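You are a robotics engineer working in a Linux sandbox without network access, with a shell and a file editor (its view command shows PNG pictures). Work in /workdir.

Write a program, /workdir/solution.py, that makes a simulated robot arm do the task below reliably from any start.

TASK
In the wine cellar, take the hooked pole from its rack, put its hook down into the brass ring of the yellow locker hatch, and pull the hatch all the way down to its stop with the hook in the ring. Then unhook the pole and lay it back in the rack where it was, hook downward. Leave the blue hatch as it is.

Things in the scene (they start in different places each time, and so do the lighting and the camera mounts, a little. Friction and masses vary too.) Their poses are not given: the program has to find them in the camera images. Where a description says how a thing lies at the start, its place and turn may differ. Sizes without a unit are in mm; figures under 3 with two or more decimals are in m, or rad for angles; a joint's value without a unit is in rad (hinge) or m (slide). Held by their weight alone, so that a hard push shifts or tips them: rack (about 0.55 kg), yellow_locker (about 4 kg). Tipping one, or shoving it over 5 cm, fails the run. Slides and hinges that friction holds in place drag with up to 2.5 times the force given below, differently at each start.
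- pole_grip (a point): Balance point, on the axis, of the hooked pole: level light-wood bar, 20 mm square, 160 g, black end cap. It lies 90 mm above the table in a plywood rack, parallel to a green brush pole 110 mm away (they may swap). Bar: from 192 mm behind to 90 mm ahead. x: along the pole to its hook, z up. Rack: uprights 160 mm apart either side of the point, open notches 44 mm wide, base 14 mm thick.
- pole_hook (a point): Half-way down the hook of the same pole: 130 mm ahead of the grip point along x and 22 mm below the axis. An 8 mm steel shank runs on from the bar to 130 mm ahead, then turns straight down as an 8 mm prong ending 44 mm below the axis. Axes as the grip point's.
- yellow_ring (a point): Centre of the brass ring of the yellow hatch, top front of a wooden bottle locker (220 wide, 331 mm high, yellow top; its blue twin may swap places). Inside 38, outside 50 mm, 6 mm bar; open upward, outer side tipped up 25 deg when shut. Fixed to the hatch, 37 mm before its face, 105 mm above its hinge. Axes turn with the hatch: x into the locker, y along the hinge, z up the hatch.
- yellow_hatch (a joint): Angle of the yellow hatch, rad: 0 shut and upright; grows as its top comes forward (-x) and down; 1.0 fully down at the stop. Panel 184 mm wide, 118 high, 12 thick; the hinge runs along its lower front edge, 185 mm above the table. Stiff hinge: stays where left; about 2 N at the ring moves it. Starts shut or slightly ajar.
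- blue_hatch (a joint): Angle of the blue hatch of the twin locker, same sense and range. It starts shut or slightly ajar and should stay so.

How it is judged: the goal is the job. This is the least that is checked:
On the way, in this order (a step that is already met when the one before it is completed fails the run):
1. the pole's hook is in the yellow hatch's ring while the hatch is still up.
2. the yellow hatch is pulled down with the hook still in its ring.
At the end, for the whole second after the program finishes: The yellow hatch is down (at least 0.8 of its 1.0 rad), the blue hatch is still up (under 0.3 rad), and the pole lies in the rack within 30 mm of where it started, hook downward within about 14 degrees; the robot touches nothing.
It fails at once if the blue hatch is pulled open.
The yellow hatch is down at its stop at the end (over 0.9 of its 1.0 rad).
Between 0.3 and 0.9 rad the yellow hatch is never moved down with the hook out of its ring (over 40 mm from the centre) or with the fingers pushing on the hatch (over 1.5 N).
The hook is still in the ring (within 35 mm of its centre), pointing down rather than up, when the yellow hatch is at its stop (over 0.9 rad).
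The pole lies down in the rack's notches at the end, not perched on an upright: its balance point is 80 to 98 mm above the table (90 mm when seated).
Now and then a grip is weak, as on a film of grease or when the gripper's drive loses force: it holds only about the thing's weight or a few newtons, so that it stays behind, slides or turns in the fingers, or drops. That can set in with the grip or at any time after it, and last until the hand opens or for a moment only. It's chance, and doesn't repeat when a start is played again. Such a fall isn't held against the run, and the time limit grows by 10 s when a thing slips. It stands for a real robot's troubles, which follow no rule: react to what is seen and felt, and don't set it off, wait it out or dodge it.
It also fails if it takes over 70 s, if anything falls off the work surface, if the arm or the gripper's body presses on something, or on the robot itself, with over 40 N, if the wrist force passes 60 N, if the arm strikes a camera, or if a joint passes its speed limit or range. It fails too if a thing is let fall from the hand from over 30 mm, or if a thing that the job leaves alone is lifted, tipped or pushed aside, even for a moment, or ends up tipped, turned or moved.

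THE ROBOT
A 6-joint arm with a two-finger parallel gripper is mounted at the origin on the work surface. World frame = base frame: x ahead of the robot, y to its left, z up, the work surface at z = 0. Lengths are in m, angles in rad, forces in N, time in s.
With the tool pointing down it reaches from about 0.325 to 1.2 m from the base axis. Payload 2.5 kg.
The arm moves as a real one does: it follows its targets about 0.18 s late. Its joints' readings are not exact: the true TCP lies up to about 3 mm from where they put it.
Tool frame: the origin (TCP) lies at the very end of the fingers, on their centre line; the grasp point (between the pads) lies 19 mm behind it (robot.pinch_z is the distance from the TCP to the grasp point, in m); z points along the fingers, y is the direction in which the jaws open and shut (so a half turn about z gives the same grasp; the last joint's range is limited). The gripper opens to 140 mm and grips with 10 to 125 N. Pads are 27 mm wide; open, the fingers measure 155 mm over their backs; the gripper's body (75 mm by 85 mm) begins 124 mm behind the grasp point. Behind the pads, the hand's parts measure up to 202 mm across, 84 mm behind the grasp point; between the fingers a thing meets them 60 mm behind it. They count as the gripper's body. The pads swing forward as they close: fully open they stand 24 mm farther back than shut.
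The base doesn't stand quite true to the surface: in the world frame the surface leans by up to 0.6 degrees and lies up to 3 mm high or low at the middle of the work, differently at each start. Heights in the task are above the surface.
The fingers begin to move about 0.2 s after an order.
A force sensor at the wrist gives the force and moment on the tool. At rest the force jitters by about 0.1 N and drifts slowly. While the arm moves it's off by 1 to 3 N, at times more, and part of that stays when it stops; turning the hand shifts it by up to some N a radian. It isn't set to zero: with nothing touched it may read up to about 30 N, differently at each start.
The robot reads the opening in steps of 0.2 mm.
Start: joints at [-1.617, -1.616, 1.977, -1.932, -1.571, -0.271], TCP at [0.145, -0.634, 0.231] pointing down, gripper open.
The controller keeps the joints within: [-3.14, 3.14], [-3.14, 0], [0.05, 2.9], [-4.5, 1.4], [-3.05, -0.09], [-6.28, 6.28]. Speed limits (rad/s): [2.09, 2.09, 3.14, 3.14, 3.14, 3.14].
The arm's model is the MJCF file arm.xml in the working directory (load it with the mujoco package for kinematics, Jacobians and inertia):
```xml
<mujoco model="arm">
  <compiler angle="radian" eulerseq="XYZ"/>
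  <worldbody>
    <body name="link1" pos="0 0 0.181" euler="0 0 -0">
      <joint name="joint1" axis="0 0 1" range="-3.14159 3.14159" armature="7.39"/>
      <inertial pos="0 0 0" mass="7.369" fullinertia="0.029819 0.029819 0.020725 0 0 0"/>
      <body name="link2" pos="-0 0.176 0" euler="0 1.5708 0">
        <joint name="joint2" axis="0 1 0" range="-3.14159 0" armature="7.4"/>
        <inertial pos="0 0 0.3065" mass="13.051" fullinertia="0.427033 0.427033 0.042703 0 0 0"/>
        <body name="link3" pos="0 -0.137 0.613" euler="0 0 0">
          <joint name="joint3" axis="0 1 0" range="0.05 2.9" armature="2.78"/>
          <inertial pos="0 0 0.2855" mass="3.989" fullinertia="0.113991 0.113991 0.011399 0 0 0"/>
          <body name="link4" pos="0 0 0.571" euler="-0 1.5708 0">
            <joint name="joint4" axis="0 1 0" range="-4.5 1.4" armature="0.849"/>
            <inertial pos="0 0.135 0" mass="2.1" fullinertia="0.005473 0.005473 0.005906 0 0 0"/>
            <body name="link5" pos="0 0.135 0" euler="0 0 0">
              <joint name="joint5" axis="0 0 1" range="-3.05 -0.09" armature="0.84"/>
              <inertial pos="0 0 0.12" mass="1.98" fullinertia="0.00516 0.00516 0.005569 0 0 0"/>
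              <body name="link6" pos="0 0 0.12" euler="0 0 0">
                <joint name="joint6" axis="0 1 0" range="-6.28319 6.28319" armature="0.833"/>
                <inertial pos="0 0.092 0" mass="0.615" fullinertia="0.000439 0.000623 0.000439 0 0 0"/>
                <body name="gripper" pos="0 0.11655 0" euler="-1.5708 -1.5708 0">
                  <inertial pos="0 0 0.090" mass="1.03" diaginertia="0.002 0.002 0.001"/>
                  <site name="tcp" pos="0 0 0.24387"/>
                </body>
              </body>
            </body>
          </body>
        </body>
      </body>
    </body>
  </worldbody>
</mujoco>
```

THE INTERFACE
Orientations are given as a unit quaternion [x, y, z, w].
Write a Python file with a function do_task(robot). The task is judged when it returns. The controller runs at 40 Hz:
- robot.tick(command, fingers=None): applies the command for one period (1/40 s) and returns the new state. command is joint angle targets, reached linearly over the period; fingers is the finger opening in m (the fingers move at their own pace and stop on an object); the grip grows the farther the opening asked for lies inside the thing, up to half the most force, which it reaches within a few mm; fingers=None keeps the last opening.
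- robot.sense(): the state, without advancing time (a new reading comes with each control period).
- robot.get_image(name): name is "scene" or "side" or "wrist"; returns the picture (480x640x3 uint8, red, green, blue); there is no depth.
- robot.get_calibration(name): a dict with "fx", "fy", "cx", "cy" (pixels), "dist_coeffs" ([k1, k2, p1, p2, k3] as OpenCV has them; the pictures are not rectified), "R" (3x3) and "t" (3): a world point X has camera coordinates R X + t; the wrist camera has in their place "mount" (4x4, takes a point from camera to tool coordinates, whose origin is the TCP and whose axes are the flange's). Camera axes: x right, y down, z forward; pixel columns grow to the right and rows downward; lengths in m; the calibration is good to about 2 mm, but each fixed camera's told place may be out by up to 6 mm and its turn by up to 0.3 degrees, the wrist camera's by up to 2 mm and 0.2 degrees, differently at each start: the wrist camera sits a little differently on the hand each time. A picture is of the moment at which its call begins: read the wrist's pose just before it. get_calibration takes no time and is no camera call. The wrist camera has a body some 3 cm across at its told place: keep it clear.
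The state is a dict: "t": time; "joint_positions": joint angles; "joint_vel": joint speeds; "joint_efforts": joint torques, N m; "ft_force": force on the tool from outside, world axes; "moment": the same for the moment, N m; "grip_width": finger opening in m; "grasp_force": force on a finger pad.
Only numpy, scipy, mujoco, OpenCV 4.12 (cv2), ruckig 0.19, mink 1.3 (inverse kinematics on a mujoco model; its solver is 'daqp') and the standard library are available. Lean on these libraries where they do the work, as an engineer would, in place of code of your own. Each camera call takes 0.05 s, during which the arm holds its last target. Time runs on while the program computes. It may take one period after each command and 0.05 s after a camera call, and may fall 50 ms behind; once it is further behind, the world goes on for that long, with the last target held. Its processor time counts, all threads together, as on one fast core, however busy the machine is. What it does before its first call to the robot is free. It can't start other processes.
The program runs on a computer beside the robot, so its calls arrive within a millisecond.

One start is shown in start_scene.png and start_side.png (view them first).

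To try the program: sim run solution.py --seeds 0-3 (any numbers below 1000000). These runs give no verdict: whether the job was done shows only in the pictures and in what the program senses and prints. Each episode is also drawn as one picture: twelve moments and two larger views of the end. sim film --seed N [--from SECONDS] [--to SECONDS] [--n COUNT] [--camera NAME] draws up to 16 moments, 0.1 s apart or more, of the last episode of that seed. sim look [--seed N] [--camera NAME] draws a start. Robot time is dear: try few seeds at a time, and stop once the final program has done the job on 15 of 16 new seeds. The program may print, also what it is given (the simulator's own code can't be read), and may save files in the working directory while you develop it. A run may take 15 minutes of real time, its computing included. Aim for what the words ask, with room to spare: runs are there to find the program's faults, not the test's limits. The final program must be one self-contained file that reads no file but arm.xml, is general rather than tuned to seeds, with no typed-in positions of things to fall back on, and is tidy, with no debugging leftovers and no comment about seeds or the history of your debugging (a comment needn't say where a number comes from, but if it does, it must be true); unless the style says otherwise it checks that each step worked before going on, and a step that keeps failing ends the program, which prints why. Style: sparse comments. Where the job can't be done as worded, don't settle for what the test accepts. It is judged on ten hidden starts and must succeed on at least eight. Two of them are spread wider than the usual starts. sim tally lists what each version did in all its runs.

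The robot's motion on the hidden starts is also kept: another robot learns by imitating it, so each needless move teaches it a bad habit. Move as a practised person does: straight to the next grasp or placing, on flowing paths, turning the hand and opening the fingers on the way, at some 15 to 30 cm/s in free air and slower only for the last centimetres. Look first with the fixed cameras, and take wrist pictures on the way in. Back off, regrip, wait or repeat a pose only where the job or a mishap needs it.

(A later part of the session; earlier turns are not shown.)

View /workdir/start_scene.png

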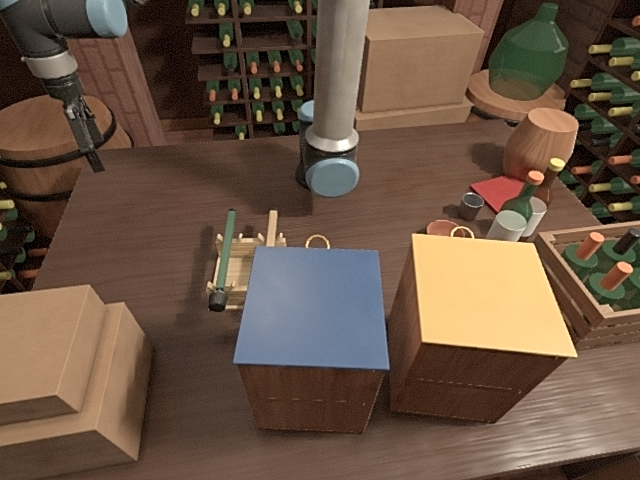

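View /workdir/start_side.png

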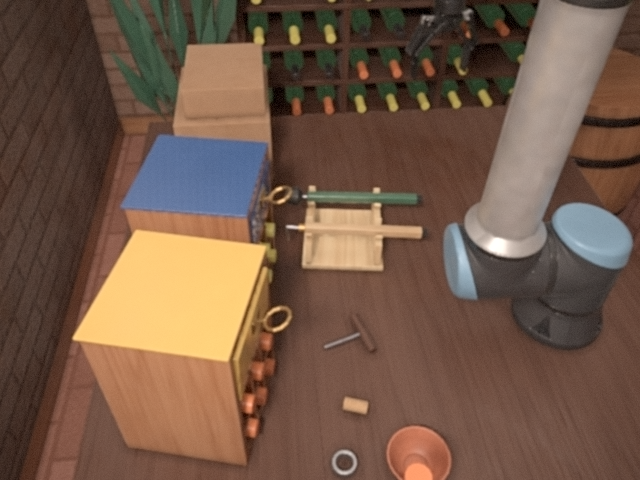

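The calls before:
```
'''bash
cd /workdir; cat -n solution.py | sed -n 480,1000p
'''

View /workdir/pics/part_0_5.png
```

```text
   480	    return np.vstack([HAND_BALLS, np.c_[apply(frame(held), POLE_BALLS[:, :3]), POLE_BALLS[:, 3]]])
   481	
   482	
   483	def box(T, centre, half):
   484	    return np.linalg.inv(T @ frame([*centre, 0, 0, 0])), np.array(half)
   485	
   486	
   487	def locker_boxes(locker):
   488	    return [box(locker_frame(locker), [0, 0, TOP_HEIGHT / 2], [TOP_HALF, TOP_HALF, TOP_HEIGHT / 2]),
   489	            box(locker_frame(locker), [-0.12, 0, 0.085], [0.015, 0.1, 0.085]),
   490	            box(hatch_frame(locker), [0.006, 0, 0.059], [0.006, 0.092, 0.059]),
   491	            box(ring_frame(locker), [0.006, 0, 0], [0.029, 0.022, 0.003])]
   492	
   493	
   494	def clearance(hands, balls, boxes):
   495	    """For each hand pose, the least room between the balls and the boxes, the arm's shoulder and its inner reach."""
   496	    hands = np.atleast_2d(hands)
   497	    R = Rotation.from_euler("ZYX", hands[:, 3:]).as_matrix()
   498	    centres = hands[:, None, :3] + balls[:, :3] @ R.transpose(0, 2, 1)
   499	    wrist = hands[:, :3] + 0.36 * R[:, :, 2]
   500	    reach = np.hypot(wrist[:, 0], wrist[:, 1])
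   501	    swing = np.arctan2(wrist[:, 1], wrist[:, 0]) - np.arcsin(np.minimum(ARM_OFFSET / reach, 1))
   502	    axis = np.c_[-np.sin(swing), np.cos(swing)][:, None]
   503	    flat = centres[..., :2] - axis * np.clip((centres[..., :2] * axis).sum(-1, keepdims=True), 0, 0.2)
   504	    room = np.linalg.norm(flat, axis=-1) - SHOULDER_RADIUS
   505	    for inverse, half in boxes:
   506	        outside = np.abs(apply(inverse, centres)) - half
   507	        room = np.minimum(room, np.linalg.norm(np.maximum(outside, 0), axis=-1) + np.minimum(outside.max(axis=-1), 0))
   508	    return np.minimum((room - balls[:, 3]).min(axis=1), reach - LEAST_REACH)
   509	
   510	
   511	def curve(poses, count=150):
   512	    """Points on a smooth curve that rounds off the polygon through the poses."""
   513	    degree = min(2, len(poses) - 1)
   514	    knots = np.r_[[0] * degree, np.linspace(0, 1, len(poses) - degree + 1), [1] * degree]
   515	    return BSpline(knots, np.array(poses), degree)(np.linspace(0, 1, count))
   516	
   517	
   518	def route(first, last, balls, boxes, margin=0.03):
   519	    """A short clear curve that leaves through the poses `first` and arrives through the poses `last`."""
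   520	    straight = np.linspace(first[-1], last[0], 4)[1:3]
   521	    ends = np.array([np.mean(first[-2:], axis=0), np.mean(last[:2], axis=0)])
   522	    end_room = np.minimum(clearance(ends, balls, boxes), margin)
   523	
   524	    def through(offsets, count):
   525	        return curve([*first, *(straight + np.c_[offsets.reshape(2, 3), np.zeros((2, 3))]), *last], count)
   526	
   527	    def cost(offsets):
   528	        path = through(offsets, 48)
   529	        away = np.linalg.norm(path[:, None, :3] - ends[:, :3], axis=2)
   530	        wanted = np.minimum((end_room + 0.2 * away).min(axis=1), margin)
   531	        bends = np.diff(np.vstack([np.zeros(3), offsets.reshape(2, 3), np.zeros(3)]), axis=0)
   532	        return np.r_[bends.ravel(), 12 * np.maximum(wanted - clearance(path, balls, boxes), 0)]
   533	
   534	    best = None
   535	    for start in ([0, 0, 0], [-0.05, 0, 0.15], [0, -0.1, 0.05]):
   536	        result = least_squares(cost, np.tile(start, 2) + 1e-3, x_scale=0.05, ftol=0.03, max_nfev=10)
   537	        if best is None or result.cost < best.cost:
   538	            best = result
   539	        if best.fun[9:].max() < 12 * 0.008:
   540	            break
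   541	    return through(best.x, 200)
   542	
   543	
   544	def timed(path, speed=0.28, leave=(), arrive=(), acceleration=0.7):
   545	    """One pose per tick along the path; `leave` and `arrive` list (distance, speed) limits from its ends."""
   546	    steps = np.diff(path, axis=0) * [1, 1, 1, 0.15, 0.15, 0.15]
   547	    ds = np.linalg.norm(steps, axis=1) + 1e-7
   548	    s = np.r_[0, np.cumsum(ds)]
   549	    bend = np.linalg.norm(np.diff(steps / ds[:, None], axis=0), axis=1) / ds[1:]
   550	    v = np.minimum(speed, np.r_[0, np.sqrt(acceleration / (bend + 1e-6)), 0])
   551	    for from_end, limits in ((s, leave), (s[-1] - s, arrive)):
   552	        for within, limit in limits:
   553	            v = np.where(from_end < within, np.minimum(v, limit), v)
   554	    v = np.sqrt(np.min(v ** 2 + 2 * acceleration * np.abs(s - s[:, None]), axis=1))
   555	    t = np.r_[0, np.cumsum(2 * ds / (v[1:] + v[:-1]))]
   556	    ticks = np.arange(-2 * DT, t[-1] + 3 * DT, DT)
   557	    return uniform_filter1d(np.stack([np.interp(ticks, t, p) for p in path.T], axis=1), 5, axis=0, mode="nearest")
   558	
   559	
   560	# ---------------------------------------------------------------- arm
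   561	
   562	class Arm:
   563	    """Plays tracks of hand poses, with pictures and corrections on the way."""
   564	
   565	    def __init__(self, robot):
   566	        model = mujoco.MjModel.from_xml_path("arm.xml")
   567	        self.commanded, self.measured = mink.Configuration(model), mink.Configuration(model)
   568	        self.task = mink.FrameTask("tcp", "site", position_cost=1.0, orientation_cost=0.3)
   569	        self.limits = [mink.ConfigurationLimit(model), mink.VelocityLimit(model, {f"joint{i + 1}": 1.6 for i in range(6)})]
   570	        self.robot = robot
   571	        self.cameras = {name: Camera(robot.get_calibration(name)) for name in ("scene", "side", "wrist")}
   572	        self.state = robot.sense()
   573	        self.commanded.update(np.array(self.state["joint_positions"]))
   574	        self.forces = [np.array(self.state["ft_force"])]
   575	        self.fingers = None
   576	        self.hold(self.hand())
   577	
   578	    @property
   579	    def target(self):
   580	        return self.track[self.index].copy()
   581	
   582	    def hand(self):
   583	        self.measured.update(np.array(self.state["joint_positions"]))
   584	        return pose_of(self.measured.get_transform_frame_to_world("tcp", "site").as_matrix() @ HAND_TO_TOOL)
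   585	
   586	    def force(self, ticks=2):
   587	        return np.mean(self.forces[-ticks:], axis=0)
   588	
   589	    def hold(self, pose):
   590	        self.track, self.index = pose[None], 0
   591	
   592	    def tick(self, advance=1):
   593	        self.index = min(self.index + advance, len(self.track) - 1)
   594	        self.task.set_target(mink.SE3.from_matrix(frame(self.target) @ HAND_TO_TOOL))
   595	        for _ in range(max(advance, 2)):
   596	            velocity = mink.solve_ik(self.commanded, [self.task], DT, "daqp", damping=1e-6, limits=self.limits)
   597	            self.commanded.integrate_inplace(velocity, DT)
   598	        self.state = self.robot.tick(self.commanded.q, self.fingers)
   599	        self.forces.append(np.array(self.state["ft_force"]))
   600	
   601	    def wait(self, seconds):
   602	        for _ in range(round(seconds / DT)):
   603	            self.tick()
   604	
   605	    def follow(self, track, settle=0.0):
   606	        """Yields after each tick along the track."""
   607	        self.track, self.index = np.vstack([track, np.repeat(track[-1:], round(settle / DT), axis=0)]), 0
   608	        while self.index < len(self.track) - 1:
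   609	            self.tick()
   610	            yield
   611	
   612	    def steer(self, goal):
   613	        """Bend what is left of the track so that it ends at the goal."""
   614	        rest = self.track[self.index:]
   615	        blend = np.clip(np.arange(1, len(rest) + 1) / min(len(rest), 14), 0, 1)
   616	        rest += (blend ** 2 * (3 - 2 * blend))[:, None] * (goal - rest[-1])
   617	
   618	    def look(self, name):
   619	        # The target stands still for two ticks, so it leads by one before and catches up by one after.
   620	        if self.index < len(self.track) - 4:
   621	            self.tick(advance=2)
   622	            self.index += 1
   623	        self.state = self.robot.sense()
   624	        return self.cameras[name].view(self.robot.get_image(name), self.hand())
   625	
   626	
   627	# ---------------------------------------------------------------- the job
   628	
   629	class Job:
   630	    def __init__(self, robot):
   631	        self.arm = Arm(robot)
   632	        self.first_views = views = self.look_round()
   633	        self.locker, self.twin = find_locker(views, "yellow"), find_locker(views, "blue")
   634	        self.seat = find_racked_pole(views)
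   635	        self.pole, self.turn, self.fell = self.seat.copy(), 0, False
   636	        self.grip, self.pull_yaw, self.rack_roll = self.choose_grip()
   637	        self.seat_felt = self.ring_seen = self.stop_felt = self.hatch_down = False
   638	        self.held = self.first_held = self.gauge = None
   639	
   640	    def look_round(self):
   641	        return [self.arm.look("scene"), self.arm.look("side")]
   642	
   643	    def obstacles(self):
   644	        rack = box(frame(self.seat), [-0.02, 0, -0.03], [0.175, 0.155, 0.055])
   645	        return [*locker_boxes(self.locker), *locker_boxes(self.twin), rack]
   646	
   647	    def choose_grip(self):
   648	        """The plainest grip, pulling direction and roll at the rack that leave room once the hatch is down."""
   649	        down = opened(self.locker, HATCH_STOP)
   650	        boxes = locker_boxes(down) + locker_boxes(self.twin)
   651	        turns, rolls = np.linspace(-0.6, 0.6, 13), np.linspace(-0.21, 0.21, 7)
   652	        options = []
   653	        for lean in (0, 0.15, 0.3, 0.45):
   654	            grip = grip_pose(lean)
   655	            hands = [hand_for(hooked_pole(down, down[3] + turn, 0, 0), grip) for turn in turns]
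   656	            at_ring = np.minimum(clearance(hands, body_balls(grip), locker_boxes(self.twin)), 0.025)
   657	            hands = [hand_for(self.seat + [0, 0, 0, 0, 0, roll], grip) for roll in rolls]
   658	            at_rack = np.minimum(np.min([clearance([backed_off(hand, d) for hand in hands], HAND_BALLS, boxes)
   659	                                         for d in (0, 0.04, 0.075)], axis=0), 0.018)
   660	            i, j = np.argmax(at_ring - 0.01 * np.abs(turns)), np.argmax(at_rack - 0.01 * np.abs(rolls))
   661	            options.append((min(at_ring[i], at_rack[j]) - 0.01 * lean, grip, down[3] + turns[i], rolls[j]))
   662	        return max(options, key=lambda option: option[0])[1:]
   663	
   664	    def travel(self, track, settle=0.0, limit=15.0):
   665	        """Follow a track, giving up if the hand runs into something."""
   666	        calm = self.arm.force(6)
   667	        for _ in self.arm.follow(track, settle):
   668	            if np.linalg.norm(self.arm.force() - calm) > limit:
   669	                self.arm.hold(self.arm.hand())
   670	                raise Failure("the hand ran into something")
   671	            yield
   672	
   673	    def move(self, path, settle=0.0, **pace):
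   674	        for _ in self.travel(timed(path, **pace), settle):
   675	            pass
   676	
   677	    def path_to(self, goal, above):
   678	        """For the empty hand: down onto the goal along the fingers, from `above` it."""
   679	        start = self.arm.target
   680	        if distance(start, goal) < 0.15:
   681	            return curve([start, backed_off(goal, 0.6 * distance(start, goal)), goal])
   682	        return route([start], [backed_off(goal, d * above) for d in (1, 0.4, 0)], HAND_BALLS, self.obstacles())
   683	
   684	    def pick(self, grip):
   685	        arm = self.arm
   686	        arm.fingers = OPEN
   687	        goal = hand_for(self.pole, grip)
   688	        views, looks, calm = [], [0.15, 0.10], None
   689	        for _ in self.travel(timed(self.path_to(goal, 0.15), arrive=[(0.1, 0.18), (0.012, 0.06)]), settle=0.05):
   690	            left = distance(arm.hand(), arm.track[-1])
   691	            if looks and left < looks[0]:
   692	                looks = [look for look in looks if look < left]
   693	                views.append(arm.look("wrist"))
   694	                pole, seen = fit_pole(views, self.pole, height_sigma=0 if self.seat_felt else 0.002)
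   695	                print('refine', pole - self.pole, seen)
   696	                if seen > POLE_SEEN:
   697	                    self.pole = pole
   698	                    arm.steer(hand_for(pole, grip))
   699	                    if not self.in_rack(pole):
   700	                        self.turn = prong_turn(views[-1], pole) or self.turn
   701	            if left > 0.02 or calm is None:
   702	                calm = arm.force(6)
   703	            elif (arm.force() - calm)[2] > 5:
   704	                arm.hold(backed_off(arm.hand(), 0.002))
   705	                break
   706	        arm.fingers = SHUT
   707	        for _ in range(round(1.0 / DT)):
   708	            arm.tick()
   709	            if arm.state["grip_width"] < 2.3 * BAR_HALF:
   710	                break
   711	        arm.wait(0.1)
   712	        if not 1.4 * BAR_HALF < arm.state["grip_width"] < 2.3 * BAR_HALF:
   713	            raise Lost
   714	
   715	        view = self.in_hand(arm.look("wrist"))
   716	        expected = pose_of(np.linalg.inv(frame(arm.hand())) @ frame(self.pole)) * [1, 0, 1, 0, 1, 0]
   717	        self.held = fit_edges([view], pole_outline, [*expected, 0.0005], [0.003, 0.002, 0, 0, 0, 0, 0.001],
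   718	                              (8, 4, 2), bright_inside)[0][:6]
   719	        self.gauge, self.first_held = GripGauge(view, self.held), self.held
   720	        print('held', self.held, expected, arm.state["grip_width"], arm.state["grasp_force"])
   721	        if not self.seat_felt:
   722	            self.seat, self.seat_felt = pose_of(frame(arm.hand()) @ frame(self.held)), True
   723	            self.locker[2] = (self.locker[2] + self.seat[2] - RACK_HEIGHT) / 2
   724	
   725	    def in_hand(self, view):
   726	        return view.relative_to(frame(self.arm.hand()))
   727	
   728	    def look_past_pole(self):
   729	        view = self.arm.look("wrist")
   730	        view.hide_behind(frame(self.arm.hand()) @ frame(self.held))
   731	        return view
   732	
   733	    def check_grip(self, view, tolerance):
   734	        held = self.gauge.measure(self.in_hand(view))
   735	        if held is None or abs(held[0] - self.held[0]) > 0.001 or abs(held[4] - self.held[4]) > 0.03 or self.gauge.q < 1.5 or self.arm.state['grasp_force'] < 50: print(f"  {self.arm.state['t']:.2f}", None if held is None else ((held - self.held)[[0, 4]] * [1e3, 130]).round(1), round(self.gauge.q, 2), round(self.arm.state['grasp_force']), end=';')
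   736	        if held is None or abs(held[0] - self.held[0]) > 0.003 or abs(held[4] - self.held[4]) * HOOK_X > tolerance:
   737	            raise Slipped
   738	
   739	    def carry(self, track, settle=0.0, period=0.5, tolerance=0.011):
   740	        """Follow a track with the pole, watching the grip; yields each tick's wrist picture, if it has one."""
   741	        arm = self.arm
   742	        looked = arm.state["t"]
   743	        for _ in self.travel(track, settle):
   744	            view = None
   745	            if arm.state["grip_width"] < BAR_HALF:
   746	                raise Lost
   747	            if self.gauge and arm.state["t"] - looked > period and arm.index < len(arm.track) - 8:
   748	                view, looked = self.look_past_pole(), arm.state["t"]
   749	                self.check_grip(view, tolerance)
   750	            yield view
   751	
   752	    def remeasure_grip(self):
   753	        """After a slip, stop and find how the pole now lies in the fingers."""
   754	        arm = self.arm
   755	        arm.hold(arm.target)
   756	        arm.wait(0.15)
   757	        held = self.gauge.measure(self.in_hand(arm.look("wrist")))
   758	        if arm.state["grip_width"] < BAR_HALF:
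   759	            raise Lost
   760	        if held is None:
   761	            self.gauge = None
   762	        else:
   763	            self.held = held
   764	        print('remeasured', held)
   765	
   766	    def hand_at_ring(self, angle, gap, lift):
   767	        """The hand that puts the hook there, however the pole is pitched in the fingers."""
   768	        pole = hooked_pole(opened(self.locker, angle), self.pull_yaw, gap, lift)
   769	        hand = hand_for(pole, self.grip)
   770	        hand[:3] += apply(frame(pole), [HOOK_X, 0, 0]) - apply(frame(hand) @ frame(self.held), [HOOK_X, 0, 0])
   771	        return hand
   772	
   773	    def ring_gap(self):
   774	        """Where the prong passes in and out: mid-ring, or nearer its outer bar once the panel overhangs it."""
   775	        return np.interp(self.locker[4], [0.5, 0.9], [0.012, 0.007])
   776	
   777	    def reach_ring(self):
   778	        arm = self.arm
   779	        hover = self.hand_at_ring(self.locker[4], self.ring_gap() + 0.003, 0.075)
   780	        start = arm.target
   781	        if distance(start, hover) > 0.08:
   782	            path = route([start, start + 0.03 * UP, start + 0.09 * UP], [hover + 0.025 * UP, hover],
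   783	                         body_balls(self.held), self.obstacles())
   784	        else:
   785	            path = curve([start, hover])
   786	        for _ in self.carry(timed(path, leave=[(0.015, 0.08)])):
   787	            pass
   788	        view = self.look_past_pole()
   789	        self.check_grip(view, 0.011)
   790	        self.gauge = GripGauge(self.in_hand(view), self.held)
   791	        locker = find_ring(view, self.locker, *((0.002, 0.08) if self.ring_seen else (0.005, 0.01)))
   792	        if locker is None:
   793	            raise Failure("the yellow hatch's ring is not where the fixed cameras saw it")
   794	        print('ring', locker, locker - self.locker)
   795	        self.locker, self.ring_seen = locker, True
   796	
   797	    def pull(self):
   798	        """Lower the hook into the ring, draw it back with the prong, then press it down with the shank."""
   799	        arm = self.arm
   800	        first, gap = self.locker[4], self.ring_gap()
   801	        angles = np.linspace(first, HATCH_STOP + 0.14, 24)
   802	        arc = np.array([self.hand_at_ring(a, np.interp(a, [0.4, 0.7], [0, 0.005]), np.interp(a, [0.15, 0.4], [0.008, 0]))
   803	                        for a in angles])
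   804	        way_in = [arm.target, *(self.hand_at_ring(first, gap, lift) for lift in (0.05, 0.025, 0.008))]
   805	        arc_length = np.linalg.norm(np.diff(arc[:, :3], axis=0), axis=1).sum()
   806	        track = timed(curve([*way_in, *arc], 400), speed=0.14, arrive=[(arc_length + 0.015, 0.06), (0.024, 0.015)])
   807	        calm, drag, self.stop_felt = arm.force(4), [3.0], False
   808	        try:
   809	            for view in self.carry(track, settle=0.2, period=0.2, tolerance=0.009):
   810	                angle = self.locker[4] = np.interp(-arm.hand()[2], -arc[:, 2], angles)
   811	                push = (arm.force() - calm)[2]
   812	                if angle < 0.88:
   813	                    drag.append(push)
   814	                elif push > max(np.median(drag[-10:]), 0) + 4:
   815	                    print('stop', angle, push, np.median(drag[-10:]))
   816	                    self.stop_felt = angle > 0.93
   817	                    break
   818	                if view and max(0.35, first + 0.1) < angle < 0.88:
   819	                    self.follow_ring(view)
   820	        finally:
   821	            arm.hold(arm.hand())
   822	
   823	    def follow_ring(self, view):
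   824	        """Move the rest of the pull toward where the ring is seen to swing."""
   825	        seen = find_ring(view, self.locker, 0.003, 0.001)
   826	        if seen is not None:
   827	            shift = np.clip(0.6 * (seen - self.locker)[:2], -0.003, 0.003)
   828	            self.locker[:2] += shift
   829	            self.arm.steer(self.arm.track[-1] + np.r_[shift, 0, 0, 0, 0])
   830	
   831	    def way_out(self):
   832	        """Poses that ease the hook off the ring's bar and lift it clear."""
   833	        angle = min(self.locker[4], HATCH_STOP)
   834	        eased = self.hand_at_ring(angle, self.ring_gap(), 0.012)
   835	        return [self.arm.target, eased, eased + 0.035 * UP, eased + 0.075 * UP]
   836	
   837	    def check_hatch(self, view):
   838	        seen = find_ring(view, opened(self.locker, min(self.locker[4], HATCH_STOP)), 0.002, 0.12)
   839	        print('hatch', seen, self.locker)
   840	        if seen is None:
   841	            return self.stop_felt
   842	        self.locker[4] = min(seen[4], HATCH_STOP)
   843	        return seen[4] > (0.86 if self.stop_felt else 0.95)
   844	
   845	    def track_to_rack(self, first, steady):
   846	        # After a slip the pole will touch early, by an amount that is only roughly known.
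   847	        early = HOOK_X * abs(self.held[4] - self.first_held[4]) if self.gauge else 0.04
   848	        rise = BAR_HALF * abs(self.rack_roll) + (0.0008 if steady else -0.005)
   849	        laid = pose_of(frame(self.seat) @ frame([0, -0.9 * BAR_HALF * np.sign(self.turn), rise, 0, 0, self.rack_roll]))
   850	        goal, balls = hand_for(laid, np.r_[self.held[0], self.first_held[1:]]), body_balls(self.held)
   851	        up = np.r_[frame(hand_for(laid, self.grip))[:3, 2], 0, 0, 0]
   852	        if np.linalg.norm((first[-1] - goal)[:2]) < 0.026 and first[0][2] < goal[2] + 0.1:
   853	            path = curve([*first, goal + 0.7 * max(first[-1][2] - goal[2], 0) * up, goal], 100)
   854	        else:
   855	            roomy = clearance(goal + 0.1 * up, balls, locker_boxes(self.locker))[0] > 0.025
   856	            path = route(first, [goal + d * up for d in (0.1 if roomy else 0.07, 0.04, 0.01, 0)], balls, self.obstacles())
   857	        slow = (0.005, 0.015) if steady else (0.012 + early, 0.015)
   858	        return timed(path, leave=[(0.045, 0.12)], arrive=[(slow[0] + 0.02, 0.08), slow]), slow[0] + 0.015
   859	
   860	    def lay_down(self, hooked, steady, lift=0.0):
   861	        """Take the pole to the rack; returns False instead if a pull turns out to have left the hatch short."""
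   862	        arm = self.arm
   863	        for slips in range(4):
   864	            if slips == 3:
   865	                self.gauge = None
   866	            first = self.way_out() if hooked else [arm.target]
   867	            if lift and not slips:
   868	                first = [arm.target + share * lift * UP for share in (0, 0.3, 1)]
   869	            track, feel_from = self.track_to_rack(first, steady)
   870	            calm = None
   871	            try:
   872	                for _ in self.carry(track, settle=0.0 if steady else 0.15):
   873	                    hand = arm.hand()
   874	                    if hooked and hand[2] > first[1][2] + 0.045:
   875	                        hooked = False
   876	                        self.hatch_down = self.check_hatch(self.look_past_pole())
   877	                        if steady and not self.hatch_down:
   878	                            arm.hold(arm.target)
   879	                            return False
   880	                    if calm is None and distance(hand, track[-1]) < feel_from:
   881	                        calm = arm.force(8)
   882	                    if calm is not None and (arm.force() - calm)[2] > 3:
   883	                        arm.hold(hand)
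   884	                        break
   885	                return True
   886	            except Slipped:
   887	                self.remeasure_grip()
   888	                steady = False
   889	
   890	    def release(self):
   891	        arm = self.arm
   892	        arm.fingers = OPEN
   893	        for _ in range(round(0.6 / DT)):
   894	            arm.tick()
   895	            if arm.state["grip_width"] > 0.03:
   896	                break
   897	        if arm.target[2] < self.seat[2] + 0.05:
   898	            self.move(curve([arm.target, backed_off(arm.target, 0.075)]), settle=0.1, speed=0.2)
   899	
   900	    def off_seat(self, pole):
   901	        return pose_of(np.linalg.inv(frame(self.seat)) @ frame(pole))
   902	
   903	    def in_rack(self, pole):
   904	        along, across, height, yaw, pitch, _ = np.abs(self.off_seat(pole))
   905	        return along < 0.012 and across < 0.016 and height < 0.006 and yaw < 0.15 and pitch < 0.06
   906	
   907	    def locate_pole(self):
   908	        """Find the pole once it is out of the hand: in the rack, or else wherever it has fallen."""
   909	        arm = self.arm
   910	        view = arm.look("wrist")
   911	        self.pole, seen = fit_pole([view], self.seat)
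   912	        print('laid', self.pole - self.seat, seen)
   913	        if seen < 0.5 or not self.in_rack(self.pole):
   914	            self.fell = True
   915	            arm.wait(0.5)
   916	            rough = find_fallen_pole(arm.look("wrist"), self.look_round(), self.first_views, arm.hand())
   917	            for height in (0.17, 0.25, 0.35):
   918	                stands = [pose_of(frame(rough) @ frame([-0.02, y, height, 0, 0, 0])) for y in (-0.05, 0.05)]
   919	                if clearance(stands, HAND_BALLS, self.obstacles()).min() > 0.02:
   920	                    break
   921	            stands.sort(key=lambda stand: distance(stand, arm.target))
   922	            views = []
   923	            for stand in stands:
   924	                self.move(route([arm.target], [stand], HAND_BALLS, self.obstacles()), settle=0.1)
   925	                views.append(arm.look("wrist"))
   926	            tail = apply(frame(rough), [WOOD_BACK, 0, 0])
   927	            guesses = [pole_from_tail(*tail + rise * UP[:3], rough[3], pitch)
   928	                       for rise in (0, -0.02, 0.02) for pitch in (0, -0.15, 0.15, -0.3, 0.3)]
   929	            self.pole, seen = max((fit_pole(views, guess, 0.01, 0.06) for guess in guesses if guess[2] > 0),
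   930	                                  key=lambda fit: fit[1])
   931	            print('found', self.pole, seen)
   932	            if seen < POLE_SEEN:
   933	                raise Failure("the pole fell and its pose cannot be made out")
   934	            view = views[-1]
   935	        self.turn = prong_turn(view, self.pole) if self.fell else 0
   936	
   937	    def fetch(self):
   938	        """Bring a fallen pole back to the rack, whichever face it lies on."""
   939	        depth = 0.006 if self.pole[2] < 0.06 else 0.012
   940	        grips = [grip_pose(lean, depth) for lean in (0, 0.25, -0.25, 0.5)]
   941	        room = clearance([hand_for(self.pole, grip) for grip in grips], HAND_BALLS, self.obstacles()[:-1])
   942	        if room.max() < 0:
   943	            raise Failure("the pole fell where the hand cannot reach it")
   944	        self.pick(grips[np.argmax(np.minimum(room, 0.015))])
   945	        lift = 0.015 if self.in_rack(self.pole) else max(0.17 - self.pole[2], 0.08)
   946	        self.lay_down(hooked=False, steady=False, lift=lift)
   947	
   948	    def tip_over(self):
   949	        """Roll the racked pole a quarter turn toward hook down, with a fingertip on its prong."""
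   950	        arm = self.arm
   951	        if self.turn == 2:
   952	            stroke = [(-0.022, 0.07), (-0.022, 0.028), (-0.02, 0.028), (0.036, 0.028), (0.036, 0.03)]
   953	        else:
   954	            stroke = [(0.038, 0.03), (0.038, -0.022), (0.038, -0.024), (0.033, -0.024), (0.038, -0.02)]
   955	        side = np.sign(self.turn)
   956	        strokes = [[pose_of(frame(self.pole) @ frame([HOOK_X, side * y, z, 0, pitch, 0])) for y, z in stroke]
   957	                   for pitch in (0, -0.25, -0.5)]
   958	        poses = max(strokes, key=lambda poses: min(clearance(poses, HAND_BALLS, self.obstacles()[:-1]).min(), 0.015))
   959	        start = arm.target
   960	        arm.fingers = SHUT
   961	        self.move(curve([start, poses[0] + 0.05 * UP, *poses]), settle=0.2, arrive=[(0.065, 0.05)])
   962	        self.move(curve([poses[-1], poses[-1] + 0.1 * UP, start]))
   963	        arm.fingers = OPEN
   964	        arm.wait(0.45)
   965	
   966	    def use_pole(self):
   967	        """With the pole in hand: pull the hatch down if that is still to do, and bring the pole to the rack."""
   968	        for _ in range(3):
   969	            hooked = False
   970	            try:
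   971	                if not self.hatch_down:
   972	                    self.reach_ring()
   973	                    hooked = True
   974	                    self.pull()
   975	            except Slipped:
   976	                print("The pole slipped in the fingers: taking it back to the rack for a new grip.")
   977	                self.remeasure_grip()
   978	                self.lay_down(hooked, steady=False)
   979	                return
   980	            if self.lay_down(hooked, steady=True):
   981	                return
   982	        raise Failure("the hatch does not come down to its stop")
   983	
   984	    def run(self):
   985	        for _ in range(9):
   986	            try:
   987	                room_to_roll = not self.turn or self.off_seat(self.pole)[1] * np.sign(self.turn) < -0.003
   988	                if not self.in_rack(self.pole) or not room_to_roll:
   989	                    print("The pole is not in its place: fetching it.")
   990	                    self.fetch()
   991	                    self.release()
   992	                elif self.turn:
   993	                    print("The pole's hook does not hang down: rolling it over.")
   994	                    self.tip_over()
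   995	                elif self.hatch_down:
   996	                    return
   997	                else:
   998	                    self.pick(self.grip)
   999	                    self.use_pole()
  1000	                    self.release()
```

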